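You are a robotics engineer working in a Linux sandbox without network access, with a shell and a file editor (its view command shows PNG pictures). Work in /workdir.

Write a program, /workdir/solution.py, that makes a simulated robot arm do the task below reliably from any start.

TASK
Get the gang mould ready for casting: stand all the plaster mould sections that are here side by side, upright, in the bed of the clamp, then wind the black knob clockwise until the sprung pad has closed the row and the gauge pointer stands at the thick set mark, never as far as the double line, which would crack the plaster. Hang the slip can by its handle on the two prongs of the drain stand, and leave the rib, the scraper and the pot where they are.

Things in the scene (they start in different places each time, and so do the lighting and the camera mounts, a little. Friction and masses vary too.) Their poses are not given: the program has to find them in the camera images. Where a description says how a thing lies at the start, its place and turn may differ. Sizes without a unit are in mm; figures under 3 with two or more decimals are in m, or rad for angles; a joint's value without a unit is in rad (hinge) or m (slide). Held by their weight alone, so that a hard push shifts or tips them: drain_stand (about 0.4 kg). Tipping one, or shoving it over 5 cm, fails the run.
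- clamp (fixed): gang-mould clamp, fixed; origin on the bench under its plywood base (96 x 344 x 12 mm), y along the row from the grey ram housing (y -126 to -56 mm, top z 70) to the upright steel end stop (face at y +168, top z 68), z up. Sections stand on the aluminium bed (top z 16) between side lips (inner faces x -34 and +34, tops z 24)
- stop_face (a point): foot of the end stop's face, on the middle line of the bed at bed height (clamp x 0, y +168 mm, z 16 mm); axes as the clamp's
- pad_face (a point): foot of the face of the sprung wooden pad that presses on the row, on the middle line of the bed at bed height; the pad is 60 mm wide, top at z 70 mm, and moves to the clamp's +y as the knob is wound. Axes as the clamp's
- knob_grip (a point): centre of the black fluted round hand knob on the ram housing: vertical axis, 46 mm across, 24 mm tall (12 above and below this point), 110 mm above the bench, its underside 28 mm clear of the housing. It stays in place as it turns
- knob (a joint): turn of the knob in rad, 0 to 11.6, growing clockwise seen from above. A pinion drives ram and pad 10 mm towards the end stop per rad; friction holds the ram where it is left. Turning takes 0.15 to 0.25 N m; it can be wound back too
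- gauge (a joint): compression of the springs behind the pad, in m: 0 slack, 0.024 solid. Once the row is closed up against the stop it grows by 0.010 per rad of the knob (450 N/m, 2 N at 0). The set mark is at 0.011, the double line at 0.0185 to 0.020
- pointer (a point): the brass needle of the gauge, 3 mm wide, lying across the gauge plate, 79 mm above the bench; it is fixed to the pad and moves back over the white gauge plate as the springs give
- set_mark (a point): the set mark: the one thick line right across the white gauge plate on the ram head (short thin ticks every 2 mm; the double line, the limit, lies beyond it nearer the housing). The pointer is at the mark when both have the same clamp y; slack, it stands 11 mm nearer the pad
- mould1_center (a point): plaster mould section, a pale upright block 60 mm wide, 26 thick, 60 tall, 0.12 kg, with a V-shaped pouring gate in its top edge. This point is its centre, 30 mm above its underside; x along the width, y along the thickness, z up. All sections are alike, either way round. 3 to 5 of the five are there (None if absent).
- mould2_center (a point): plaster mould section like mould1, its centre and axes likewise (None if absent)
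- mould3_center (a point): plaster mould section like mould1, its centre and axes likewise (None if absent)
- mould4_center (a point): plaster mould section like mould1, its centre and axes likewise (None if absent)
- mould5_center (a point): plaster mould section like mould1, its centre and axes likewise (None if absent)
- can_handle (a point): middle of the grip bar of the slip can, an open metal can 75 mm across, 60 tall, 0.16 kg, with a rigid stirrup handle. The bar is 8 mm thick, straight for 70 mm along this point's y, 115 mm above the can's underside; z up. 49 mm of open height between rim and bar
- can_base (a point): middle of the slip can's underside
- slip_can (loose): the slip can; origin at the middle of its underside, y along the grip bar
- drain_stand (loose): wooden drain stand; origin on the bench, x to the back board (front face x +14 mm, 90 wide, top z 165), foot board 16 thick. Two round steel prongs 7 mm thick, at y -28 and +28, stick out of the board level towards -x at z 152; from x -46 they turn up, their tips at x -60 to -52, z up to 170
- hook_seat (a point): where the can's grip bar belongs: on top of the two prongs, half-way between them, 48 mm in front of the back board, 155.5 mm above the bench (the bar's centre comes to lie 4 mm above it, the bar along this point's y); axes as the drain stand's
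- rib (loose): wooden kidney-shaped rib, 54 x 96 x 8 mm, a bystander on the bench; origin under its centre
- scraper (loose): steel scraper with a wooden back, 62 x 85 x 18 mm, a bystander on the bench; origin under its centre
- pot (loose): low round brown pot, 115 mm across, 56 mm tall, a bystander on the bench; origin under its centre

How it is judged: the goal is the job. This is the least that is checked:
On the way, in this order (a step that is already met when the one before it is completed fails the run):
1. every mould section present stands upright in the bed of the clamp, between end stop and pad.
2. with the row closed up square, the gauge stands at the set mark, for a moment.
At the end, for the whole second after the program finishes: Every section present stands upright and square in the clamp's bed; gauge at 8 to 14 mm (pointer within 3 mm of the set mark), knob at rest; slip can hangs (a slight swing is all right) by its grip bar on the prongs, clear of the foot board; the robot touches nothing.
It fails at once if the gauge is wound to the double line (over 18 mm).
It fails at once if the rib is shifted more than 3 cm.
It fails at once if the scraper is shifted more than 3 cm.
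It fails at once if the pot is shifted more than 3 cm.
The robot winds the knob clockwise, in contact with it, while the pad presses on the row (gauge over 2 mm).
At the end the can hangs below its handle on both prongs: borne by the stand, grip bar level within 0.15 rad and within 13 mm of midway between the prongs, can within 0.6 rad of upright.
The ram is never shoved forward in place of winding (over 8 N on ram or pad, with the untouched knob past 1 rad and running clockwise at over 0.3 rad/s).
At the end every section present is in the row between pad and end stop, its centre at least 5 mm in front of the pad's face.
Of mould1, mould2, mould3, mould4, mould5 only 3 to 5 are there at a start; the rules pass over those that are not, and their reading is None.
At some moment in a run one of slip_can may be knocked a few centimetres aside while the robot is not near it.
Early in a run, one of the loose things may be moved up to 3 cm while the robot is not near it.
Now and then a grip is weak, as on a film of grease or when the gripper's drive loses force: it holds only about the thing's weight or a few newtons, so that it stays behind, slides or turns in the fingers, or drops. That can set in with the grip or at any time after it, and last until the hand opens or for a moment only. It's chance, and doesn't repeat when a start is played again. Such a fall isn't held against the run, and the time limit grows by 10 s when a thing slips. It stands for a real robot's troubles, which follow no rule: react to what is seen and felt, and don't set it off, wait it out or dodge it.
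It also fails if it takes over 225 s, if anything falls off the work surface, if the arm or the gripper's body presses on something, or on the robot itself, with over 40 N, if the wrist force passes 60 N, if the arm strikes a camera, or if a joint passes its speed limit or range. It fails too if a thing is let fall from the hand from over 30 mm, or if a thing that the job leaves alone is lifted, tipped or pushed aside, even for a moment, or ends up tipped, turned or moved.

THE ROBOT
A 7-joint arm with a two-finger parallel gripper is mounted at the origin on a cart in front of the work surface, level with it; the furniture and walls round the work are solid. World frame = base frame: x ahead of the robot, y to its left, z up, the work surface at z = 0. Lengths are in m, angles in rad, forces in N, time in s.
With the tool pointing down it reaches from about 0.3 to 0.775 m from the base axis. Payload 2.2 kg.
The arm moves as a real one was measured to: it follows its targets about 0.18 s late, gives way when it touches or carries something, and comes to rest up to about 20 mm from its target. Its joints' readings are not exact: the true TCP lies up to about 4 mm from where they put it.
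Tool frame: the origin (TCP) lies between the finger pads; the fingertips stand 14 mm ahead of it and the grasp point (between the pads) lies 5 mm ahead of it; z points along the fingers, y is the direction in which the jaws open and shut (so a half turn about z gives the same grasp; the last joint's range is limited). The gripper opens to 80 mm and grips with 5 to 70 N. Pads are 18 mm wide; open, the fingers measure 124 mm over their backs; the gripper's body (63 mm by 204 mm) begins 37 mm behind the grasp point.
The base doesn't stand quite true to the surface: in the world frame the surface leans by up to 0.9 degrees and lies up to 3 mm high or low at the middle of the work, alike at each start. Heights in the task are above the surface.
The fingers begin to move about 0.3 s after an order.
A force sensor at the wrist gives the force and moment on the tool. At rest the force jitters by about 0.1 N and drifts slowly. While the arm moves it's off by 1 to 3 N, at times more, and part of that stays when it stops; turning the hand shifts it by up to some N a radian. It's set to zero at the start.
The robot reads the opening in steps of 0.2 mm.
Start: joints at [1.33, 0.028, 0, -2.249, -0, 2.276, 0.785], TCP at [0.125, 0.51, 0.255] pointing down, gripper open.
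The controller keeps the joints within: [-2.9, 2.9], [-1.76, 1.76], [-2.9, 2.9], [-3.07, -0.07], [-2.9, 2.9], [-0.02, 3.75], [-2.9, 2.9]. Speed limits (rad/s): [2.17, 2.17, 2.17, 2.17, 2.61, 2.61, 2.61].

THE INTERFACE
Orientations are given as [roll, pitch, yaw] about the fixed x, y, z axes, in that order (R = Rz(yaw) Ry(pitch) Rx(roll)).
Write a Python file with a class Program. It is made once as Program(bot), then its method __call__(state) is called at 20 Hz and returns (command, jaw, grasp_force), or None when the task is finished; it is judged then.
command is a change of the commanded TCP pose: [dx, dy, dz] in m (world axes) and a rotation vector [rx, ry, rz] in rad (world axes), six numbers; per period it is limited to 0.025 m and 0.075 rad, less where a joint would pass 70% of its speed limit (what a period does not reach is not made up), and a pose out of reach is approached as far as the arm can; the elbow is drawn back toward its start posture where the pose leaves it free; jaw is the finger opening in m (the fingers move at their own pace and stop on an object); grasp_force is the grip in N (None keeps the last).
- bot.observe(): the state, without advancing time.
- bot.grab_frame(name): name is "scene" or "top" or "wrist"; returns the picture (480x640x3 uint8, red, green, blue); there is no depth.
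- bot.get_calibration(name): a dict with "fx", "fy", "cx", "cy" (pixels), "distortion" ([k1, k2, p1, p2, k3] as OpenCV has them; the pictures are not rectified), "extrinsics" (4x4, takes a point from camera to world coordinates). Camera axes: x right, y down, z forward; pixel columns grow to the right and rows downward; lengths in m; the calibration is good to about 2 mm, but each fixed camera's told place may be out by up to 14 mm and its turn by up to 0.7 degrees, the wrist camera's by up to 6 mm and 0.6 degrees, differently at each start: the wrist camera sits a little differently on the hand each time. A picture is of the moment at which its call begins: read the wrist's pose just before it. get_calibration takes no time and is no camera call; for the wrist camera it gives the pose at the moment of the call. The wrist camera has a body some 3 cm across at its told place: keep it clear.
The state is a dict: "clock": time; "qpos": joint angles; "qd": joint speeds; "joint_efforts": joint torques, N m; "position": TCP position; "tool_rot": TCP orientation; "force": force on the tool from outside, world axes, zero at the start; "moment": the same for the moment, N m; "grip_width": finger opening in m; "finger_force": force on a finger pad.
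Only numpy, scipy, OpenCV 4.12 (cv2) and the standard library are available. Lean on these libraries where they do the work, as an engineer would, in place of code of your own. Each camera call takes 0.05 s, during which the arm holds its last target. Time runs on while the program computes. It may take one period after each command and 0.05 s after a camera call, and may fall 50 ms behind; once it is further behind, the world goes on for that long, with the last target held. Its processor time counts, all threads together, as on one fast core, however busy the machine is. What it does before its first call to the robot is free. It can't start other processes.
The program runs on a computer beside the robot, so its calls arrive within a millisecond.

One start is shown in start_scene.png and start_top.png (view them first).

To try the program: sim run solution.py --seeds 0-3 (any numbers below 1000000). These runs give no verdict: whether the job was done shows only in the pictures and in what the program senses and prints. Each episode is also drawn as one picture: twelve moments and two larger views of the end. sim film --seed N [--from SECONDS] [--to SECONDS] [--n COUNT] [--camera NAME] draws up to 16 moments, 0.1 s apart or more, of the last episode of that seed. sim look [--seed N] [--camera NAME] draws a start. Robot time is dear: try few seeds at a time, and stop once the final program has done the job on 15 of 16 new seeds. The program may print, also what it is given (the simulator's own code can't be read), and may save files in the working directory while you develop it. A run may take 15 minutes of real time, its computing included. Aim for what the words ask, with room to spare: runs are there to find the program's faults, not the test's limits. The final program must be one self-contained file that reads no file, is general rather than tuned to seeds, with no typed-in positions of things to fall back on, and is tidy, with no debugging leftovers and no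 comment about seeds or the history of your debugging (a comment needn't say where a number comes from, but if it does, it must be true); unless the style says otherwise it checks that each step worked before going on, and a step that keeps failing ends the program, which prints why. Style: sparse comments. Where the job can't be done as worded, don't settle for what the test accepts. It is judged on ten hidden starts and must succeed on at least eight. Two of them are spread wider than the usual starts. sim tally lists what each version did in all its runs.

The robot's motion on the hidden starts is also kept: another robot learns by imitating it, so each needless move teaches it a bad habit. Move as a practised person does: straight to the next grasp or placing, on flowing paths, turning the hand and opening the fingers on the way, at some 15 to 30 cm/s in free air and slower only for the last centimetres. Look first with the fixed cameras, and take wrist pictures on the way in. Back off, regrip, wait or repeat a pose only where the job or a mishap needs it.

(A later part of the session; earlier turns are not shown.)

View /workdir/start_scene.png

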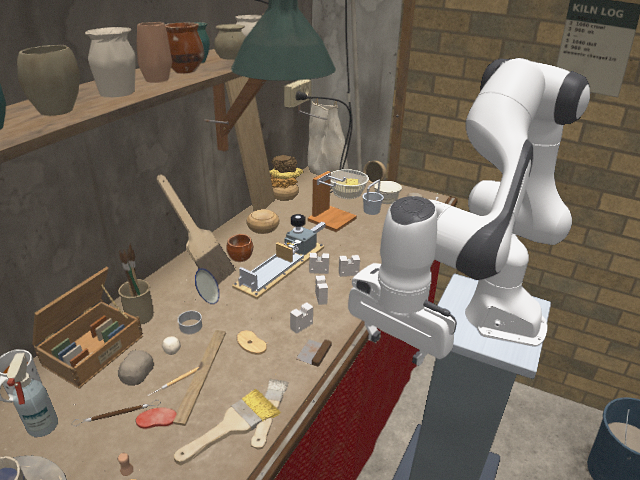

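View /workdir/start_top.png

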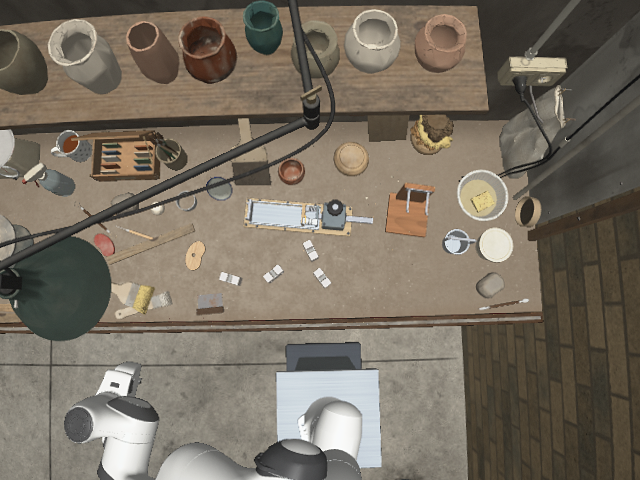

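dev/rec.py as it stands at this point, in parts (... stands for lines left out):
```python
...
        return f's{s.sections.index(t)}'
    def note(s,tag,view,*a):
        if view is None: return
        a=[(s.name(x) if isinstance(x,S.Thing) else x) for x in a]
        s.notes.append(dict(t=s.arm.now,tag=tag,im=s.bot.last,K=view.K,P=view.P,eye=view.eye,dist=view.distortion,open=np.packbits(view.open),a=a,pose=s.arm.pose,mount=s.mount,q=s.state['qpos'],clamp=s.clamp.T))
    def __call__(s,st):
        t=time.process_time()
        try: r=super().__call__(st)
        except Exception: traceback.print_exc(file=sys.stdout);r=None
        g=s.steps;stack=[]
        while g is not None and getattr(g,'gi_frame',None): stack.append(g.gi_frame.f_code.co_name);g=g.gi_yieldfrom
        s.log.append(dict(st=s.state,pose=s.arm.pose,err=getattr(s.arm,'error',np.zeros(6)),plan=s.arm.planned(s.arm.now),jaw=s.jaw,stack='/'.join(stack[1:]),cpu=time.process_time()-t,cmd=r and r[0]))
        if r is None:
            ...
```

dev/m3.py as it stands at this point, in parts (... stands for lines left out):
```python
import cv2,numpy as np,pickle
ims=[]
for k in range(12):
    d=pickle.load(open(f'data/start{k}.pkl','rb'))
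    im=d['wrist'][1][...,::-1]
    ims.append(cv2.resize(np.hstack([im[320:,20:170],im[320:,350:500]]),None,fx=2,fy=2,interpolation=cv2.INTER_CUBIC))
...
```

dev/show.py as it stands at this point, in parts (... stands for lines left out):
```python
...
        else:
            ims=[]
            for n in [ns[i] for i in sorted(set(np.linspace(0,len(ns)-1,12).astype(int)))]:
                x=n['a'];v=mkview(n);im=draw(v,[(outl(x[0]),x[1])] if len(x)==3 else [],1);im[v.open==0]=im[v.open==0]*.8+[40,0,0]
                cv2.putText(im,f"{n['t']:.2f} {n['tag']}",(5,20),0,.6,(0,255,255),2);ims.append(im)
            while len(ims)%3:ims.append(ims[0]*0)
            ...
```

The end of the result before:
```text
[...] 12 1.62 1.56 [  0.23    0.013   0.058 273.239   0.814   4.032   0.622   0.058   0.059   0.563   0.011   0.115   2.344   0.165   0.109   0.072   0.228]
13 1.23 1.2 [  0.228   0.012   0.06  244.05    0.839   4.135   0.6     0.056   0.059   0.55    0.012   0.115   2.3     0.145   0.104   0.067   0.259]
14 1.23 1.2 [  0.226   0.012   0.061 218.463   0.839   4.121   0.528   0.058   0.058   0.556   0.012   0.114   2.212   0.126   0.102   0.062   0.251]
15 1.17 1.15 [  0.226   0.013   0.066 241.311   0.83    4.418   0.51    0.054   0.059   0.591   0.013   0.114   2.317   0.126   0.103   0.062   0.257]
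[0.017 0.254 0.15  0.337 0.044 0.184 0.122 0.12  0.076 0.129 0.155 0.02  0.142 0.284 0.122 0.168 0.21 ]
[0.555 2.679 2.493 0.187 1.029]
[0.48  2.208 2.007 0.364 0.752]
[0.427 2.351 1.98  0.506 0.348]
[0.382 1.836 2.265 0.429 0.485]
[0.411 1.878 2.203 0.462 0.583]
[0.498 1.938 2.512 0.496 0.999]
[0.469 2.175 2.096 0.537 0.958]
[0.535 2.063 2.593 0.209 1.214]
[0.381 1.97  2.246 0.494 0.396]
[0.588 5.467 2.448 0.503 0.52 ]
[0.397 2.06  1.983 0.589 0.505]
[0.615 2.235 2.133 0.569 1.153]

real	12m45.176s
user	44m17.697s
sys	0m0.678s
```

```bash
cd /workdir; cp solution.py dev/v1.py; python3 - <<'E'
s=open('solution.py').read()
s=s[:s.index("# ---------------------------------------------------------------- the arm")]
s=s.replace("import cv2\n","from collections import namedtuple\n\nimport cv2\n",1)
s=s.replace('''class Failed(Exception):
    pass
''','''class Failed(Exception):
    """The job cannot be finished."""


class Mishap(Exception):
    """A step went wrong and is worth another try."""
''')
s=s.replace('''def lift(height):''','''def yaw_range(position):
    bearing = np.arctan2(position[1], position[0])
    return bearing - 1.9, bearing + 3.5


def vector(T):
    """The inverse of hand(), with the yaw taken within the last joint's range."""
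    roll, pitch, yaw = Rotation.from_matrix(T[:3, :3]).as_euler('xyz')
    middle = np.mean(yaw_range(T[:3, 3]))
    return np.r_[T[:3, 3], middle + wrap(yaw - middle), pitch, wrap(roll - np.pi)]


def lift(height):''')
s=s.replace('''CAN = Outline(''','''SECTION_FACE = Outline(PALE, polygon([(-29.3, -29.3), (29.3, -29.3), (29.3, 29.3), (8, 29.3), (0, 17), (-8, 29.3),
                                      (-29.3, 29.3)], 25.5, 3))
SECTION_SIDE = Outline(PALE, rectangle(-29.3, 29.3, -12.3, 12.3, 59.5, 3))
CAN = Outline(''')
s=s.replace("""                ((front, inner, top), (4, inner, top))]""","""                ((front, inner, top), (4, inner, top)), ((rear, middle, top), (rear, inner, top))]""")
a=s.index("HAND = [");b=s.index("CLAMP_ROOF")
s=s[:a]+'''HAND = [box(-32, 32, -102, 102, -108, -32), box(30, 88, 4, 43, -98, -60), box(-48, 48, -48, 48, -160, -108),
        box(-90, 90, -90, 90, -280, -160)]
'''+s[b:]
s=s.replace("roof(-60, 14, 25, 31, 170)]","roof(-60, 14, 25, 31, 170),\n                   roof(-89, 36, -62, 62, 16)]")
s=s.replace("axis=1) < .2]","axis=1) < .15 + .3 * np.hypot(*T[2, :2])]")
s=s.replace('''    def cover(self, points):
        cv2.fillConvexPoly(self.open, cv2.convexHull(np.int32(self.project(points))), 0)
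''','''    def cover(self, T, solids):
        for solid in solids:
            cv2.fillConvexPoly(self.open, cv2.convexHull(np.int32(self.project(apply(T, corners(solid))))), 0)
''')
a=s.index("def section_shape");b=s.index("PLATE_Z, NEEDLE_Z")
s=s[:a]+'''def score(view, outline, T):
    return sweep(view, outline, T, 0, 0, MM)[0]


Kind = namedtuple('Kind', 'name outline solid roof shape', defaults=[None])
CLAMP_KIND = Kind('clamp', CLAMP, box(-48, 48, -230, 194, 0, 80), CLAMP_ROOF)
STAND_KIND = Kind('drain stand', STAND, box(-89, 36, -62, 62, 0, 170), STAND_ROOF)
CAN_KIND = Kind('slip can', CAN, box(-38, 38, -42, 42, 0, 119), CAN_ROOF)
UPRIGHT = Kind('section', SECTION, box(-30, 30, -13, 13, 0, 60), roof(-30, 30, -13, 13, 60),
               lambda x, y: (abs(x) < 30) * (abs(y) < 13) * np.where(abs(x) > 9, 1, .3))
ON_SIDE = UPRIGHT._replace(outline=SECTION_SIDE, shape=lambda x, y: (abs(x) < 30) * (abs(y) < 13))
FLAT = Kind('section', SECTION_FACE, box(-30, 30, -30, 30, 0, 26), roof(-30, 30, -30, 30, 26),
            lambda x, y: (abs(x) < 30) * (abs(y) < 30))

# How far a fit may stray from its first guess, in x, y, z and about those axes.
ON_BENCH = np.r_[mm(10, 10, .01), 1e-5, 1e-5, .1]
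STANDING = np.r_[mm(10, 10, 5), .003, .003, .1]
FIXED = np.r_[mm(10, 10, 5), .005, .005, .03]
LEANING = np.r_[mm(10, 10, 10), .15, .15, .15]


def survey(view):
    """First poses of the clamp, the stand, the can and the sections, from the top camera."""
    def best(kind, seeds, pivot, span, turn, step):
        o = kind.outline
        centred = Outline(o.tint, np.c_[o.points - pivot, o.along, o.radius])
        _, T = max((sweep(view, centred, T, span, turn, step) for T in seeds), key=lambda match: match[0])
        _, T = sweep(view, centred, T, step, .05, step / 2)
        T, quality = refine(view, o, T @ pose(-pivot), ON_BENCH, (2, 1))
        if quality < .3:
            raise Failed(f'the {kind.name} is not to be seen')
        return T

    knobs = spots(view, RED, .122, lambda x, y: abs(np.hypot(x, y) - 16) > 7, 30, 3)
    clamp = best(CLAMP_KIND, knobs, mm(*KNOB[:2], 0), 4 * MM, np.pi, 4 * MM)
    boards = spots(view, (1, -1, 0), .016, lambda x, y: np.hypot(x, y) < 68, 84, 3, step=6 * MM)
    stand = best(STAND_KIND, boards, mm(-26, 0, 0), 25 * MM, np.pi, 5 * MM)
    rims = spots(view, STEEL, .06, lambda x, y: np.hypot(x, y) < 39, 54, 4)
    can = best(CAN_KIND, rims, mm(0, 0, 0), 9 * MM, QUARTER, 3 * MM)
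    blocks = spots(view, PALE, .06, UPRIGHT.shape, 42, 10, np.arange(15) * np.pi / 15)
    blocks = [refine(view, SECTION, T, ON_BENCH, (2, 1))[0] for T in blocks]
    sections = [T for T in blocks if score(view, SECTION, T) > .7]
    if not 3 <= len(sections) <= 5:
        raise Failed(f'{len(sections)} mould sections seen instead of 3 to 5')
    return clamp, stand, can, sections


def map_bench(view, things):
    """Points on the bystanders, taken to be as tall as the pot, and points with bare bench all round."""
    step = 5 * MM
    colours = np.dstack([view.plan(tint, pose(), *BENCH, step) for tint in np.eye(3)])
    bare = colours - np.median(colours, axis=(0, 1))
    bare = (abs(bare.mean(2)) < .2) & (abs(bare[..., 0] - bare[..., 2]) < .1)
    y, x = np.indices(bare.shape) * step
    points = np.dstack([x + BENCH[0][0], y + BENCH[1][0], 0 * x])
    for thing in things:
        view.cover(thing.T, [thing.kind.solid + mm(-12, 12)[:, None]])
    bare |= ~view.sees(points.reshape(-1, 3)).reshape(bare.shape)
    clutter = binary_opening(~bare, np.ones((4, 4)))
    roomy = distance_transform_edt(np.pad(~clutter, 1))[1:-1, 1:-1] * step > .06
    return points[::2, ::2][clutter[::2, ::2]] + mm(0, 0, 56), points[::6, ::6][roomy[::6, ::6]]


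def find_section(view, near, others):
    """Kind and pose of the best match of a section, lying any way, that is not one of the others."""
    area = [(c - .16, c + .16) for c in near[:2]]
    matches = []
    for kind in (UPRIGHT, FLAT, ON_SIDE):
        height = kind.solid[1, 2]
        for level in near[2] + mm(0, 16):
            for seed in spots(view, PALE, level + height, kind.shape, 44, 4, np.arange(12) * np.pi / 12, area):
                seed[2, 3] = level
                if any(np.linalg.norm(apply(seed, (0, 0, height)) - top) < .022 for top in others):
                    continue
                for turn in np.arange(4 if kind is FLAT else 1) * QUARTER:
                    _, T = sweep(view, kind.outline, seed @ pose(turn=(0, 0, turn)), 4 * MM, .14, 2 * MM)
                    T, quality = refine(view, kind.outline, T, LEANING, (8, 5, 3, 2))
                    matches.append((quality * score(view, kind.outline, T), kind, T))
    return max(matches, key=lambda match: match[0], default=(0, None, None))


'''+s[b:]
s=s.replace("from scipy.ndimage import maximum_filter","from scipy.ndimage import binary_opening, distance_transform_edt, maximum_filter")
open('dev/head.py','w').write(s)
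E
cat > dev/tail.py <<'E'
# ---------------------------------------------------------------- the arm

LINKS = [(0, .333, 0), (0, 0, -1), (0, .316, 1), (.0825, 0, 1), (-.0825, .384, -1), (0, 0, 1), (.088, 0, 1)]
FLANGE = pose((0, 0, .2056), (0, 0, -np.pi / 4))
JOINT_RANGE = np.array([(-2.9, 2.9), (-1.76, 1.76), (-2.9, 2.9), (-3.07, -.07), (-2.9, 2.9), (-.02, 3.75), (-2.9, 2.9)])
READING_ERROR = np.array([0, 0, 0, 0, .025, -.004, -.045])
FRICTION = np.array([.66, 1, .75, .8, .95, .7, .55])
STIFFNESS = np.diag([59., 42, 95, 21, 47, 43, 14]), np.diag([340., 340, 340, 18, 18, 18])
DAMPING = np.diag([5, 7.3, 10.9, 4.8, 3.2, 4.2, 1.6]), np.diag([30, 30, 30, 2.3, 2.3, 2.3])
LAG = .227
TURN_RATE = 1.3
SHORTEST_RAMP = .3


def kinematics(q):
    T, frames = np.eye(4), []
    for (a, d, k), angle in zip(LINKS, q):
        c, s, j = np.cos(angle), np.sin(angle), 1 - abs(k)
        T = T @ [[c, -s, 0, a], [s * j, c * j, -k, -k * d], [s * k, c * k, j, j * d], [0, 0, 0, 1]]
        frames.append(T)
    T, frames = T @ FLANGE, np.array(frames)
    axes = frames[:, :3, 2]
    return T, np.r_[np.cross(axes, T[:3, 3] - frames[:, :3, 3]).T, axes.T]


def reachable(T):
    bearing = np.arctan2(T[1, 3], T[0, 3])
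    q = np.array([bearing, .3, 0, -2.2, 0, 2.5, bearing + np.pi / 4 - vector(T)[3]])
    for _ in range(8):
        at, J = kinematics(q)
        miss = twist(at, T)
        q += np.clip(np.linalg.pinv(J * [1, 1, 0, 1, 1, 1, 1]) @ miss, -.5, .5)
    return np.linalg.norm(miss) < .005 and (q > JOINT_RANGE[:, 0] + .15).all() and (q < JOINT_RANGE[:, 1] - .15).all()


class Glide:
    """One smooth stroke of the hand, bowed aside if need be; overlapping strokes add up to a flowing path."""

    def __init__(self, change, speed, start=0., bow=0.):
        self.change, self.bow, self.start = np.array(change, float), bow, start
        length = np.hypot(np.linalg.norm(self.change[:3]), 3 * np.linalg.norm(bow))
        cruise = max(length / speed, np.linalg.norm(self.change[3:]) / TURN_RATE)
        self.ramp = np.clip(cruise, SHORTEST_RAMP, .5)
        self.time = max(cruise, self.ramp) + self.ramp

    @property
    def end(self):
        return self.start + self.time

    def share(self, t):
        def run_up(s):
            s = np.maximum(s, 0)
            r = np.minimum(s, self.ramp)
            return s - r / 2 - self.ramp / (2 * np.pi) * np.sin(np.pi * r / self.ramp)

        t = np.minimum(t - self.start, self.time)
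        return (run_up(t) - run_up(t - self.time + self.ramp)) / (self.time - self.ramp)

    def offset(self, share):
        return self.change * share + self.bow * 4 * share * (1 - share)

    def at(self, t):
        return self.offset(self.share(t))


class Arm:
    """Follows the sum of the glides, making up for the joints' lag, friction and sag.

    The plan's time, `now`, stands still while a picture is taken, as the arm's target does.
    """

    def __init__(self, state):
        self.sense(state)
        self.now, self.pauses = state['clock'], []
        self.origin, self.glides = vector(self.pose), []
        self.sent = kinematics(state['qpos'])[0]
        self.trim, self.slide = -READING_ERROR, np.zeros(7)
        self.error = np.zeros(6)
        self.play = 0.

    def sense(self, state):
        self.clock, self.qd = state['clock'], state['qd']
        self.pose, self.jacobian = kinematics(state['qpos'] + READING_ERROR)

    def planned(self, t):
        return self.origin + sum(g.at(t) for g in self.glides)

    @property
    def goal(self):
        return self.origin + sum(g.change for g in self.glides)

    @property
    def end(self):
        return max([g.end for g in self.glides], default=0)

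    def glide(self, change, speed, delay=0., bow=0.):
        self.glides.append(Glide(change, speed, self.now + delay, bow))
        return self.glides[-1]

    def braking(self):
        """A glide that is now at the planned speed and about to slow down, and where it sets out from."""
        here = self.planned(self.now)
        brake = Glide((here - self.planned(self.now - .02)) / .02 * SHORTEST_RAMP, np.inf, self.now - SHORTEST_RAMP)
        return brake, here - brake.at(self.now)

    def halt(self):
        brake, self.origin = self.braking()
        self.glides = [brake]

    def command(self):
        t, J = self.now, self.jacobian
        self.origin = self.origin + sum(g.change for g in self.glides if g.end < t - 1)
        self.glides = [g for g in self.glides if g.end >= t - 1]
        self.pauses = self.pauses[-10:] + [(self.clock, self.clock - t)]
        behind = np.interp(self.clock - np.linspace(.04, .29, 6), *zip(*self.pauses)).mean()
        due = min(self.clock - behind - LAG, t)
        to_joints = np.linalg.pinv(J)

        def speed(at):
            return to_joints @ twist(hand(self.planned(at - .04)), hand(self.planned(at + .04))) / .08

        self.error = twist(self.pose, hand(self.planned(due)))
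        error = to_joints @ (self.error - np.r_[np.clip(self.error[:3], -self.play, self.play), 0, 0, 0])
        coming, present = speed(t - .06), speed(due)
        step = PERIOD * np.clip(error, -.012, .012)
        self.trim = self.trim + 3.6 * step / (1 + (present / .55) ** 2)
        self.trim = np.clip(self.trim + READING_ERROR, -.07, .07) - READING_ERROR
        self.slide += (np.sign(coming) - self.slide) * np.minimum(1, abs(coming) / .06)
        self.slide = np.clip(self.slide + 250 * step / (1 + (self.qd / .013) ** 2), -1, 1)
        stiffness, damping = (joints + J.T @ tool @ J for joints, tool in (STIFFNESS, DAMPING))
        inertia = 2.3 * J[:3].T @ J[:3]
        torque = FRICTION * self.slide + damping @ coming + inertia @ (speed(t - .05) - speed(t - .15)) / .1
        extra = (self.trim + np.linalg.solve(stiffness, torque)
                 + .55 * np.clip(error, -.05, .05) + .058 * (present - self.qd))
        change = twist(self.sent, nudged(hand(self.planned(t - .114)), J @ extra))
        change /= max(1, np.linalg.norm(change[:3]) / .0245, np.linalg.norm(change[3:]) / .074,
                      abs(to_joints @ change).max() / .072)
        self.sent = nudged(self.sent, change)
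        self.now += PERIOD
        return change


# ---------------------------------------------------------------- grasps

class Grasp:
    """A pose of the hand in a thing's own axes, and the thing's width between the pads."""

    def __init__(self, point, width, yaw, pitch=0., roll=0.):
        self.T = hand([*mm(*point), yaw, pitch, roll])
        self.width = width * MM
        self.opening = min(OPEN, self.width + 36 * MM)


OPEN, FORCE = .08, 40
TILT = np.pi / 4
ACROSS_WIDTH = [Grasp((0, 0, 46), 60, s * QUARTER) for s in SIDES]
ACROSS_THICKNESS = [Grasp((0, 0, 44), 26, yaw) for yaw in (0, np.pi)]
ACROSS_FACE = [Grasp((0, 0, 19), 60, k * QUARTER) for k in range(4)]
BY_THE_BAR = [Grasp((0, 0, 116), 8, s * QUARTER, roll=roll) for roll in (0, .3, -.3, .55, -.55) for s in SIDES]

# Each way to tip a fallen section a quarter turn: the grasp, and the section's new axes in its old ones.
TIP_FLAT = [(Grasp((0, 15, 21), 60, -QUARTER, -TILT), pose(mm(0, -30, 13), (-QUARTER, 0, 0)))]
TIP_SIDE = [(Grasp((s * 15, 0, 45), 26, (1 + s) * QUARTER, -TILT), pose(mm(-s * 30, 0, 30), (0, s * QUARTER, 0)))
            for s in SIDES]


# ---------------------------------------------------------------- the job

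TRAVEL, CLIMB = .28, .2
LEVEL = np.array([1, 1, 0, 1, 1, 1])
THICKNESS, GAP, STOP_Y, BED_Z, ENTRY_Z = mm(26, 3, 168, 16, 35)
SLACK_MARK = -13 * MM
TRIES = 5


class Thing:
    def __init__(self, kind, T):
        self.kind, self.T = kind, T
        self.from_top = T
        self.seen = -np.inf
        self.lost = self.unchecked = False
        self.freedom = FIXED if kind is CLAMP_KIND else STANDING
        self.tries = 0

    def at(self, *point):
        return apply(self.T, mm(*point))

    @property
    def summit(self):
        return apply(self.T, (0, 0, self.kind.solid[1, 2]))

    def shown(self, view):
        return view.sees(apply(self.T, self.kind.outline.points)).mean()


class Program:
    def __init__(self, bot):
        self.bot = bot
        self.arm = None
        self.jaw = OPEN
        self.load = None
        self.last_picture = -np.inf
        self.steps = self.job()

    def __call__(self, state):
        self.arm = self.arm or Arm(state)
        self.sense()
        try:
            next(self.steps)
        except StopIteration:
            return None
        except Failed as why:
            print(f'Stopped: {why}')
            return None
        self.sense()
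        return self.arm.command(), self.jaw, FORCE

    def note(self, *a):
        pass

    def sense(self):
        self.state = self.bot.observe()
        self.arm.sense(self.state)

    def job(self):
        self.look_round()
        yield
        while len(self.row) < len(self.sections) or any(s.unchecked for s in self.row):
            yield from self.attempt(self.load_section())
        while not self.wound:
            yield from self.attempt(self.wind())
        while not self.hung:
            yield from self.attempt(self.hang_can())
        print(f'Done: {len(self.row)} sections clamped, gauge at {self.gauge / MM:.1f} mm, can hung')

    def attempt(self, steps):
        """Run a step under watch; after a mishap, leave the hand empty and at rest."""
        try:
            for _ in steps:
                self.watch()
                yield
        except Mishap as what:
            print(f'{self.arm.clock:.1f} s: {what}')
            yield from self.let_go()

    def count_try(self, thing, what):
        thing.tries += 1
        if thing.tries > TRIES + 2 * (thing in self.sections):
            raise Failed(f'{what} keeps failing')

    def watch(self):
        if np.linalg.norm(self.arm.error[:3]) > .025:
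            raise Mishap('the hand is held up')
        if not self.load:
            return
        if not self.holding():
            raise Mishap(f'the {self.load.kind.name} slipped out')
        if self.slid or self.state['finger_force'] < FORCE / 4:
            brake, origin = self.arm.braking()
            if self.headroom(origin + brake.change, bare=True) is not None:
                raise Mishap(f'the grip on the {self.load.kind.name} is weak')

    def holding(self):
        return self.state['grip_width'] > self.grasp.width - 5 * MM

    def let_go(self):
        arm, thing = self.arm, self.load
        arm.halt()
        arm.play = 4 * MM
        if thing:
            if self.holding():
                gap = self.headroom(arm.goal, bare=False)
                down = arm.glide(lift(-gap), np.clip(gap / .4, .04, CLIMB))
                while arm.now < down.end + .1 and self.holding():
                    yield
                arm.halt()
            thing.T = arm.pose @ self.in_hand
            thing.lost = True
        yield from self.release(self.grasp.opening if thing else self.jaw or OPEN)
        yield from self.until(arm.end)
        arm.glide(np.r_[-arm.error[:3], 0, 0, 0], CLIMB)

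    # ------------------------------------------------------------ seeing

    def look_round(self):
        self.wrist, self.top = self.bot.get_calibration('wrist'), self.bot.get_calibration('top')
        told = inverse(kinematics(self.state['qpos'])[0]) @ self.wrist['extrinsics']
        self.mount = calibrate_mount(View(self.wrist, told).develop(self.bot.grab_frame('wrist')), told)
        view = self.top_view()
        clamp, stand, can, sections = survey(view)
        self.clamp, self.stand, self.can = Thing(CLAMP_KIND, clamp), Thing(STAND_KIND, stand), Thing(CAN_KIND, can)
        self.sections = [Thing(UPRIGHT, T) for T in sections]
        self.things = [self.clamp, self.stand, self.can] + self.sections
        self.clutter, self.free = map_bench(view, self.things)
        self.top_error = np.eye(4)
        self.row = []
        self.mark, self.gauge, self.gauge_read = SLACK_MARK, 0., -np.inf
        self.wound = self.hung = False

    def top_view(self):
        return View(self.top, self.top['extrinsics']).develop(self.bot.grab_frame('top'))

    def look_from_above(self):
        """Follow whatever has been moved aside since the first look."""
        view = self.top_view()
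        for thing in self.things[1:]:
            if thing.tries:
                continue
            outline = thing.kind.outline
            least = .7 if thing in self.sections else .36
            if score(view, outline, thing.from_top) < least:
                _, T = sweep(view, outline, thing.from_top, .036 if thing in self.sections else .06, .3, 4 * MM)
                T, _ = refine(view, outline, T, ON_BENCH, (2, 2, 1))
                if score(view, outline, T) > least:
                    self.note('moved', view, thing, T, 1)
                    thing.from_top, thing.T, thing.seen = T, self.top_error @ T, -np.inf
            yield

    def look(self, target):
        """Take a wrist picture if one is due and of use; true if it fixed the target's pose."""
        arm = self.arm
        if arm.now < self.last_picture + .19:
            return False
        self.sense()
        tool, view = arm.pose, View(self.wrist, arm.pose @ self.mount)
        view.cover(tool, [box(-30, 16, -102, 102, -40, -32)])
        past_hand = view.open.copy()
        view.cover(tool, fingers(self.state['grip_width'] - 4 * MM))
        if self.load in self.sections:
            view.cover(tool @ self.in_hand, [self.load.kind.solid])
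        enough = {self.clamp: .25, self.stand: .45, self.can: .7}
        shown = [t for t in self.things if t is not self.load and not t.lost and t.shown(view) > enough.get(t, .85)]
        due = [t for t in shown if t is target or t.unchecked]
        if not due and not self.load:
            return False
        self.last_picture = arm.now
        view.develop(self.bot.grab_frame('wrist'))
        if self.load:
            self.check_load(view, past_hand)
        due += sorted((t for t in shown if t not in due and t.seen < arm.now - 3), key=lambda t: t.seen)[:1]
        found = [t for t in due if self.locate(view, t)]
        if self.clamp in found:
            reading = read_gauge(view, self.clamp.T)
            self.note('gauge', view, reading)
            if reading:
                (self.mark, self.gauge), self.gauge_read = reading, arm.now
        for thing in due:
            if thing.unchecked and arm.now > thing.released + .35:
                self.check_seat(thing, thing in found)
        return target in found

    def locate(self, view, thing):
        T, outline = thing.T, thing.kind.outline
        if self.arm.now > thing.seen + 1:
            settled = thing in self.row or (thing is self.clamp and thing.seen > 0)
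            span = .008 if settled else .06 if thing is self.can else .042
            turn = .03 if thing is self.clamp else .08 if settled else .3
            _, T = sweep(view, outline, T, span, turn, max(span / 14, 1.5 * MM))
        T, quality = refine(view, outline, T, thing.freedom)
        self.note('locate', view, thing, T, quality)
        if quality < .4:
            return False
        if thing is self.clamp or all(t.seen < 0 for t in self.things):
            turn = heading(T) - heading(thing.from_top) if thing is self.clamp else 0
            self.top_error = pose(T[:3, 3], (0, 0, turn)) @ pose(-thing.from_top[:3, 3])
            for other in self.things:
                if other.seen < 0:
                    other.T = self.top_error @ other.from_top
        thing.T, thing.seen = T, self.arm.now
        return True

    def check_load(self, view, past_hand):
        if self.grasp not in ACROSS_WIDTH + BY_THE_BAR:
            return
        own = View(self.wrist, self.mount)
        own.logs, own.open = view.logs, past_hand
        swing = .05 if self.load is self.can else 1e-4
        T, quality = refine(own, self.load.kind.outline, self.in_hand, np.r_[mm(3, .3, 3), swing, swing / 2, 1e-4], (8, 4, 2))
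        self.note('held', own, self.load, T, quality)
        moved = np.linalg.norm(apply(T, self.grasp.T[:3, 3]) - apply(self.gripped, self.grasp.T[:3, 3]))
        self.slid = quality < .25 or moved > 4.5 * MM
        if quality >= .25:
            self.in_hand = T

    def search(self, thing):
        """Rise over the place where a thing was lost and find how it lies now."""
        arm = self.arm
        place = np.r_[thing.T[:2, 3], self.clamp.T[2, 3]]
        yaw = np.clip(arm.goal[3], *yaw_range(place))
        for height in (.15, .21, .27):
            height += .06 * (thing is self.can)
            spot = np.r_[place + (-.03 * np.cos(yaw), -.03 * np.sin(yaw), height), yaw, 0, 0]
            yield from self.fly(lambda: spot, None)
            yield from self.until(arm.end + .2)
            self.sense()
            view = View(self.wrist, arm.pose @ self.mount)
            view.cover(arm.pose, [box(-30, 16, -102, 102, -40, -32)] + fingers(self.state['grip_width'] - 4 * MM))
            view.develop(self.bot.grab_frame('wrist'))
            if thing is self.can:
                seeds = [pose(place + (0, 0, z), (0, 0, heading(thing.T))) for z in mm(0, 16, 44)]
                _, T = max((sweep(view, CAN, T, .08, 1, 5 * MM) for T in seeds), key=lambda match: match[0])
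                kind, (T, match) = CAN_KIND, refine(view, CAN, T, LEANING, (10, 6, 4, 2))
            else:
                others = [s for s in self.sections if s is not thing and s.shown(view) > .6 and self.locate(view, s)]
                match, kind, T = find_section(view, place, [s.summit for s in others])
            self.note('search', view, thing, T, match, kind and kind.outline)
            if match > .4:
                thing.kind, thing.T, thing.seen, thing.lost = kind, T, arm.now, False
                upright = T[2, 2] > np.cos(.09)
                if upright:
                    thing.T = refine(view, kind.outline, pose(T[:3, 3], (0, 0, heading(T))), STANDING)[0]
                thing.freedom = STANDING if upright else LEANING * [1, 1, 1, .3, .3, 1]
                return
        raise Failed(f'the {thing.kind.name} cannot be found again')

    # ------------------------------------------------------------ keeping clear

    def obstacles(self, *but, clutter=True):
        points = [apply(t.T, t.kind.roof) for t in self.things if t not in but]
        return np.vstack(points + [apply(self.top_error, self.clutter)] * clutter)

    def bodies(self, T):
        """The frames and solids of the hand at T and of what it carries."""
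        bodies = [(T, HAND + fingers(self.grasp.width if self.load else self.jaw))]
        if self.load:
            bodies.append((T @ self.in_hand, [self.load.kind.solid]))
        return bodies

    def clear(self, v, points, margin):
        return all(shortfall(T, solids, points, margin) < -4 * MM for T, solids in self.bodies(hand(v)))

    def headroom(self, v, bare):
        """How far the load at v is above what is under it; if `bare`, None unless that is bare bench."""
        T, solids = self.bodies(hand(v))[1]
        to_bench = lowest(T, solids) - self.clamp.T[2, 3]
        to_things = -shortfall(T, solids, self.obstacles(self.load, clutter=bare), 5 * MM * bare)
        return None if bare and to_things < to_bench else min(to_bench, to_things)

    def room(self, T, grasp, points):
        """Sideways clearance of the open hand at T, up to 12 mm; negative if it cannot get there."""
        solids = HAND + fingers(grasp.opening)
        room = next((m for m in mm(12, 8, 4, 1) if shortfall(T, solids, points, m) < -4 * MM), -1)
        return room if room > 0 and reachable(T) else -1

    def best_grasp(self, T, grasps, points, yaw):
        """The roomiest of the grasps on a thing at T, then the one nearest the yaw, as (room, grasp)."""
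        def merit(option):
            v = vector(T @ option[1].T)
            return min(option[0], 8 * MM), -abs(v[3] - yaw) - 9 * abs(v[5])

        return max(((self.room(T @ g.T, g, points), g) for g in grasps), key=merit)

    def heights(self, start, across, points):
        """Shares of the way along a level glide, and the least height of the hand at each."""
        length = np.linalg.norm(across.change[:2]) + .04 * np.linalg.norm(across.change[3:])
        shares = (1 - np.cos(np.linspace(.1, np.pi - .1, 22))) / 2
        heights = np.full(len(shares), -1.)
        for i, share in enumerate(shares):
            way = length * min(share, 1 - share)
            for T, solids in self.bodies(hand(start + across.offset(share))) * int(way > 2 * MM):
                bench = self.clamp.T[2, 3] + min(.02, way) - lowest(T, solids)
                needed = max(bench, shortfall(T, solids, points, min(.014, .25 * way)))
                heights[i] = max(heights[i], start[2] + needed + min(.01, way))
        return shares, heights

    # ------------------------------------------------------------ moving

    def until(self, time, thing=None, target=None):
        while self.arm.now < time - 1e-6:
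            if thing and self.look(thing) and target:
                self.steer(target)
            yield

    def steer(self, target):
        """Bend the path to a new sighting; returns when the hand will have made up the bulk of it."""
        change = (target() - self.arm.goal) * LEVEL
        change[3] = wrap(change[3])
        size = np.linalg.norm(change[:2]) + .03 * np.linalg.norm(change[3:])
        if size < .4 * MM:
            return 0
        end = self.arm.glide(change, .12).end
        return end - .2 if size > 4 * MM else 0

    def fly(self, target, thing, ceiling=0., overlap=lambda: 0):
        """Arc over or round what is in the way to target(), which follows the sightings of the thing."""
        arm = self.arm
        start, aim, points = arm.goal, target(), self.obstacles(self.load)
        change = (aim - start) * LEVEL
        aside = np.r_[change[1], -change[0], 0, 0, 0, 0] / max(np.linalg.norm(change[:2]), .05)
        floor, routes = max(aim[2], ceiling), []
        for bow in (0, .035, -.035, .08, -.08):
            across = Glide(change, TRAVEL, 0, bow * aside)
            shares, heights = self.heights(start, across, points)
            top = max(heights.max(), floor)
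            routes.append((top + .4 * abs(bow), top, across, heights))
            if top < floor + .012 or not self.load:
                break
        _, top, across, heights = min(routes, key=lambda route: route[0])

        def descent(depth):
            return Glide(lift(depth), np.clip(abs(depth) / .6, .035, CLIMB))

        up, down = Glide(lift(top - start[2]), CLIMB), descent(aim[2] - top)
        t = np.linspace(0, across.time, 60)
        passing, delays = np.interp(shares, across.share(t), t), np.arange(0, 3, PERIOD)
        heights = heights - 1e-4
        delay = next(d for d in delays if (start[2] + up.change[2] * up.share(passing + d) > heights).all())
        lead = max([d for d in delays if d < min(.5, across.time) and
                    (top + down.change[2] * down.share(passing - across.time + d) > heights).all()], default=0)
        if top < start[2]:
            arrival = arm.glide(change + up.change, TRAVEL, 0, across.bow).end
        else:
            arrival = max(arm.glide(up.change, CLIMB).end - .2, arm.glide(change, TRAVEL, delay, across.bow).end)
        early, seen, landing = overlap(), thing is None, None
        while landing is None or arm.now < max(landing, arrival - early):
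            if self.look(thing):
                seen = True
                arrival = max(arrival, self.steer(target))
            if landing is None and seen and arm.now >= arrival - lead:
                down = descent(target()[2] - arm.goal[2])
                down.start = arm.now
                arm.glides.append(down)
                landing = down.end - early if abs(down.change[2]) > 8 * MM else arm.now
            if not seen and arm.now > arrival + .8:
                thing.lost = thing.kind not in (CLAMP_KIND, STAND_KIND)
                raise Mishap(f'the {thing.kind.name} is not where it was')
            yield

    def grip(self, width):
        self.jaw = 0.
        yield from self.until(self.arm.now + .35)
        deadline, last = self.arm.now + 1.2, np.inf
        while self.arm.now < deadline and abs(last - self.state['grip_width']) > .5 * MM:
            last = self.state['grip_width']
            yield
        if abs(last - width) > 4 * MM:
            raise Mishap(f'the fingers closed to {last / MM:.0f} mm instead of {width / MM:.0f}')

    def release(self, opening):
        width, self.jaw, self.load = self.state['grip_width'], opening, None
        deadline = self.arm.now + .6
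        while self.arm.now < deadline and self.state['grip_width'] < width + MM:
            yield
        self.arm.play = 0.

    def pick(self, thing, grasp):
        self.grasp, self.jaw = grasp, grasp.opening

        def target():
            return vector(thing.T @ grasp.T)

        yield from self.fly(target, thing, thing.summit[2] + .055, lambda: .1)
        yield from self.grip(grasp.width)
        offset = (inverse(self.arm.pose) @ thing.T @ grasp.T)[:3, 3]
        self.in_hand = self.gripped = pose(offset * [1, 0, 1]) @ inverse(grasp.T)
        self.load, self.slid = thing, False

    def carrying(self, T):
        """Where the hand must be for its load to be at T."""
        return vector(T @ inverse(self.in_hand))

    def set_down(self, target, thing):
        arm = self.arm
        change = target() - arm.goal - lift(1.5 * MM)
        down = arm.glide(change, .04)
        while arm.pose[2, 3] > target()[2] + 2 * MM:
            if arm.now > down.end + .6:
                if arm.pose[2, 3] < target()[2] + 5 * MM:
                    break
                return False
            if arm.now < down.end - .3 and self.look(thing):
                self.steer(target)
            yield
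        arm.play = 4 * MM
        return True

    # ------------------------------------------------------------ the sections

    def in_clamp(self, section):
        return inverse(self.clamp.T) @ section.T

    def row_end(self, count):
        return self.in_clamp(self.row[count - 1])[1, 3] - THICKNESS / 2 if count else STOP_Y

    def pad_y(self):
        return self.mark + SET + NEEDLE_TO_PAD

    def seated(self, section, place):
        """Upright between the lips, near enough the row to leave room for the rest."""
        T = self.in_clamp(section)
        rest = (len(self.sections) - place - 1) * (THICKNESS + GAP) + 4 * MM * (place + 1 < len(self.sections))
        return (section.kind is UPRIGHT and T[2, 2] > .995 and abs(wrap(heading(T), np.pi)) < .12
                and abs(T[0, 3]) < 6 * MM and abs(T[2, 3] - BED_Z) < 6 * MM
                and self.pad_y() + rest < T[1, 3] - THICKNESS / 2 < self.row_end(place) - THICKNESS + 4 * MM)

    def check_seat(self, section, found):
        section.misses += not found
        if found and self.seated(section, self.row.index(section)):
            section.unchecked = False
        elif found or section.misses > 2:
            self.row.remove(section)
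            section.unchecked, section.lost = False, True
            raise Mishap('a section does not stand right in the bed')

    def load_section(self):
        waiting = [s for s in self.sections if s not in self.row]
        for section in waiting:
            if section.lost:
                yield from self.search(section)
                if self.seated(section, len(self.row)):
                    self.row.append(section)
                    return
        if not waiting:
            yield from self.go_to_knob()
            return
        yaw = heading(self.clamp.T) + QUARTER
        gate = self.clamp.at(-80, self.row_end(len(self.row)) / MM, 0)
        grasps = {s: self.best_grasp(s.T, ACROSS_WIDTH, self.obstacles(s, clutter=False), yaw)
                  if s.kind is UPRIGHT else (-1, None) for s in waiting}

        def urgency(s):
            in_the_way = s.tries > 0 and abs(self.in_clamp(s)[0, 3]) < .07
            return in_the_way, min(grasps[s][0], 8 * MM), -np.linalg.norm(s.T[:3, 3] - gate)

        section = max(waiting, key=urgency)
        self.count_try(section, 'loading a section')
        room, grasp = grasps[section]
        if room < 0:
            yield from self.rearrange(section)
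        else:
            yield from self.pick(section, grasp)
            yield from self.place(section)

    def place(self, section):
        """Carry the section in low over the side lip, or from above if that way is blocked."""
        arm, clamp = self.arm, self.clamp
        turn = 0 if self.grasp is ACROSS_WIDTH[1] else np.pi

        def slot(x, z, wide):
            y = self.row_end(len(self.row)) - GAP - THICKNESS / 2
            spare = y - THICKNESS / 2 - self.pad_y()
            y -= wide * np.clip((spare - GAP) / 2, 0, .01) + min(spare - GAP, 0) / 2
            return self.carrying(clamp.T @ pose((x, y, z), (0, 0, turn)))

        points = self.obstacles(section)
        side = np.sign(self.in_clamp(section)[0, 3])
        sideways = abs(self.in_clamp(section)[0, 3]) > .06 and all(
            self.clear(slot(side * x, ENTRY_Z, 1), points, margin) for x, margin in ((.11, .012), (.085, .006)))
        gate = .11 * side * sideways

        def overlap():
            inwards = Glide(slot(0, ENTRY_Z, .6) - slot(gate, ENTRY_Z, 1), .16)
            return next(d for d in (.45, .3, .15, 0) if d == 0 or all(
                self.clear(arm.planned(arm.end - d + t) + inwards.at(t), points, 4 * MM) for t in np.linspace(0, d, 5)))

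        yield from self.fly(lambda: slot(gate, ENTRY_Z, 1), clamp, overlap=overlap if sideways else lambda: .2)
        for _ in range(2):
            inwards = arm.glide(slot(0, ENTRY_Z, .6) - arm.goal, .16)
            yield from self.until(inwards.end - .15, clamp, lambda: slot(0, ENTRY_Z, .6))
            if (yield from self.set_down(lambda: slot(0, BED_Z, 0), clamp)):
                break
        else:
            raise Mishap('the section does not go down onto the bed')
        x, y, _ = (inverse(clamp.T) @ arm.pose @ self.in_hand)[:3, 3]
        section.T, section.freedom = clamp.T @ pose((x, y, BED_Z), (0, 0, turn)), STANDING
        self.row.append(section)
        self.jaw, self.load = OPEN, None
        width = self.state['grip_width']
        yield from self.look_from_above()
        if self.state['grip_width'] < width + MM:
            yield from self.release(OPEN)
        arm.play = 0.
        section.unchecked, section.released, section.misses, section.seen = True, arm.now, 0, arm.now - 1

    def rearrange(self, section):
        """Tip a fallen section up, or move one that cannot be gripped as needed to an open place."""
        points = self.obstacles(section)
        tips = {id(FLAT): TIP_FLAT, id(ON_SIDE): TIP_SIDE}.get(id(section.kind), [])
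        lifts = ACROSS_FACE if section.kind is FLAT else ACROSS_THICKNESS + ACROSS_WIDTH
        moves = [(g, axes, ACROSS_WIDTH, points) for g, axes in tips]
        moves += [(g, np.eye(4), [g for g, _ in tips] or ACROSS_WIDTH, self.obstacles(section, clutter=False))
                  for g in sorted(lifts, key=lambda g: abs(vector(section.T @ g.T)[3] - self.arm.goal[3]))]
        places = apply(self.top_error, self.free)
        places = places[np.argsort(np.linalg.norm(places - section.T[:3, 3], axis=1))][:90]
        for grasp, axes, following, near in moves:
            if self.room(section.T @ grasp.T, grasp, near) < 0:
                continue
            held = inverse(axes) @ grasp.T
            straight = vector(section.T @ grasp.T)[3] - vector(held)[3]
            for place in places:
                if np.linalg.norm(points[:, :2] - place[:2], axis=1).min() < .06:
                    continue
                for turn in np.array([0, 1, -1, 2, -2, 3, -3, 4]) * np.pi / 4:
                    T = pose(place, (0, 0, straight + turn))
                    if (self.room(T @ held, grasp, points) >= 8 * MM
                            and any(self.room(T @ g.T, g, points) >= 12 * MM for g in following)):
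                        yield from self.shift(section, grasp, axes, T)
                        return
        raise Failed('a section lies where it cannot be gripped')

    def shift(self, section, grasp, axes, T):
        yield from self.pick(section, grasp)
        tipped = axes[2, 2] < .5
        if tipped:
            section.kind, self.in_hand = UPRIGHT, self.in_hand @ axes
        yield from self.fly(lambda: self.carrying(T) + lift(.012), None, overlap=lambda: .2)
        yield from self.set_down(lambda: self.carrying(T), None)
        yield from self.until(self.arm.end + .2)
        section.T, section.freedom, section.lost = T, STANDING, tipped
        yield from self.release(grasp.opening)

    # ------------------------------------------------------------ the knob

    def turn_left(self):
        if self.gauge > 4 * MM:
            return (SET - self.gauge) / .01
        return (STOP_Y - len(self.row) * THICKNESS - NEEDLE_TO_PAD - self.mark) / .01

    def go_to_knob(self):
        def knob():
            position = self.clamp.at(*KNOB[:2], 115)
            return np.r_[position, yaw_range(position)[1] - max(0, -self.turn_left()), 0, 0]

        self.jaw = OPEN
        yield from self.fly(knob, self.clamp, overlap=lambda: .1)
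        self.at_knob = True
        for section in self.row:
            if section.unchecked:
                section.misses = 3
                self.check_seat(section, False)

    def wind(self):
        arm = self.arm
        self.count_try(self.clamp, 'winding the knob')
        if not self.at_knob:
            yield from self.go_to_knob()
        self.at_knob = False
        if self.gauge_read < 0:
            yield from self.check_gauge()
            return
        low, high = yaw_range(arm.goal)
        left = self.turn_left()
        while abs(left) > .05:
            stroke = left if left < high - low else min(high - low, left - 2.9)
            yield from self.grip(46 * MM)
            arm.play = 3 * MM
            turn = arm.glide([0, 0, 0, -stroke, 0, 0], TRAVEL)
            yield from self.until(turn.end - .05)
            self.mark += .01 * stroke
            yield from self.release(OPEN)
            if stroke == left:
                break
            yield from self.until(arm.glide([0, 0, 0, stroke, 0, 0], TRAVEL).end - .1, self.clamp)
            left = self.turn_left()
        yield from self.check_gauge()

    def check_gauge(self):
        arm, clamp = self.arm, self.clamp
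        since = arm.now + .3
        arm.glide(lift(clamp.at(0, 0, 170)[2] - arm.goal[2]), CLIMB)
        for back in (90, 45):
            over = np.r_[clamp.at(-5, self.mark / MM - back, 0), heading(clamp.T) + .6, 0, 0]
            arm.glide((over - arm.goal) * LEVEL, TRAVEL, .3)
            while self.gauge_read < since and arm.now < arm.end + .5:
                self.look(clamp)
                yield
            if self.gauge_read >= since:
                break
        else:
            raise Mishap('the gauge cannot be read')
        if abs(self.gauge - SET) > 2 * MM:
            raise Mishap(f'the gauge stands at {self.gauge / MM:.1f} mm')
        if abs(STOP_Y - self.pad_y() + self.gauge - len(self.row) * THICKNESS) > 5 * MM:
            raise Failed('the row is not closed up square')
        self.wound = True

    # ------------------------------------------------------------ the can

    def hang_can(self):
        arm, can, stand = self.arm, self.can, self.stand
        self.count_try(can, 'hanging the can')
        if can.lost:
            yield from self.search(can)
            if self.hangs():
                self.hung = True
                return
        room, grasp = self.best_grasp(can.T, BY_THE_BAR, self.obstacles(can, clutter=False), heading(stand.T) + QUARTER)
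        if room < 0:
            raise Failed('the can stands where it cannot be gripped')
        yield from self.pick(can, grasp)
        turn = min((0, np.pi), key=lambda a: abs(self.carrying(stand.T @ pose(turn=(0, 0, a)))[3] - arm.goal[3])
                   + 9 * (not reachable(stand.T @ pose(mm(-33, 0, 70), (0, 0, a)) @ grasp.T)))

        def bar_at(x, z):
            v = vector(stand.T @ pose(mm(x, 0, z - 115), (0, 0, turn)) @ inverse(self.gripped))
            legs = mm(0, 0, 95)
            v[:3] -= hand(v)[:3, :3] @ (apply(self.in_hand, legs) - apply(self.gripped, legs))
            return v

        yield from self.fly(lambda: bar_at(-108, 185), stand, overlap=lambda: .15)
        inwards = arm.glide(bar_at(-33, 185) - arm.goal, .075)
        before = stand.T
        while arm.now < inwards.end - .25:
            if self.look(stand):
                if np.linalg.norm(stand.at(-50, 0, 160) - apply(before, mm(-50, 0, 160))) > 7 * MM:
                    arm.halt()
                    yield from self.until(arm.glide(bar_at(-130, 185) - arm.goal, .1).end)
                    raise Mishap('the handle caught on a prong')
                self.steer(lambda: bar_at(-33, 185))
            yield
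        yield from self.set_down(lambda: bar_at(-33, 159.5), stand)
        can.T, can.seen = arm.pose @ self.in_hand, arm.now
        yield from self.release(.034)
        can.freedom = LEANING
        yield from self.until(arm.glide(lift(.055), CLIMB).end)
        seen = False
        while not seen and arm.now < arm.end + .8:
            seen = self.look(can)
            yield
        self.hung = seen and self.hangs()
        if not self.hung:
            can.lost = True
            raise Mishap('the can does not hang on the prongs')

    def hangs(self):
        T = inverse(self.stand.T) @ self.can.T
        x, y, z = apply(T, mm(0, 0, 115)) / MM
        return -52 < x < -10 and abs(y) < 10 and abs(z - 159.5) < 8 and abs(T[2, 1]) < .15
E
sed -i 's/        self.wound = self.hung = False/        self.at_knob = self.wound = self.hung = False/' dev/tail.py
cat dev/head.py dev/tail.py > solution.py; rm dev/head.py dev/tail.py
sed -i "s/a=\[(s.name(x) if isinstance(x,S.Thing) else x) for x in a\]/ol=a[3] if len(a)>3 else a[0].kind.outline if isinstance(a[0],S.Thing) else None;a=[(s.name(x) if isinstance(x,S.Thing) else x) for x in a][:3]/; s/t=s.arm.now,tag/t=s.arm.clock,ol=ol,tag/" dev/rec.py
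sed -i "s/(outl(x\[0\]),x\[1\])\] if len(x)==3 else/(n['ol'],x[1])] if len(x)==3 and x[1] is not None else/" dev/show.py
python3 - <<'E'
s=open('/workdir/dev/rec.py').read()
s=s.replace("g=g.gi_yieldfrom","g=g.gi_yieldfrom or g.gi_frame.f_locals.get('steps')").replace("stack[1:]","stack[2:]")
open('/workdir/dev/rec.py','w').write(s)
E
cat > dev/clut.py <<'E'
import sys;sys.path.insert(0,'dev');from top import *
ims=[]
for k in range(12):
    d=pickle.load(open(f'data/start{k}.pkl','rb'));c,im=d['top'];v=View(c,c['extrinsics']).develop(im)
    cl,st,can,secs=survey(v);th=[Thing(CLAMP_KIND,cl),Thing(STAND_KIND,st),Thing(CAN_KIND,can)]+[Thing(UPRIGHT,T) for T in secs]
    a,b=map_bench(v,th);im=draw(v,[],1)
    for p in v.project(a*[1,1,0]):cv2.circle(im,tuple(p.round().astype(int)),0,(0,0,255),-1)
    for p in v.project(b):cv2.circle(im,tuple(p.round().astype(int)),1,(0,255,0),-1)
    ims.append(cv2.resize(im[110:370,110:570],None,fx=1.35,fy=1.35));print(len(a),len(b))
cv2.imwrite('dev/m.png',np.vstack([np.hstack(ims[i:i+3]) for i in range(0,12,3)]))
E
python3 dev/clut.py
```

View /workdir/dev/m.png

```text
1880 320
1243 346
1277 357
1777 325
1570 321
1643 337
1662 314
1781 317
1148 362
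1732 330
1738 296
1659 303
```

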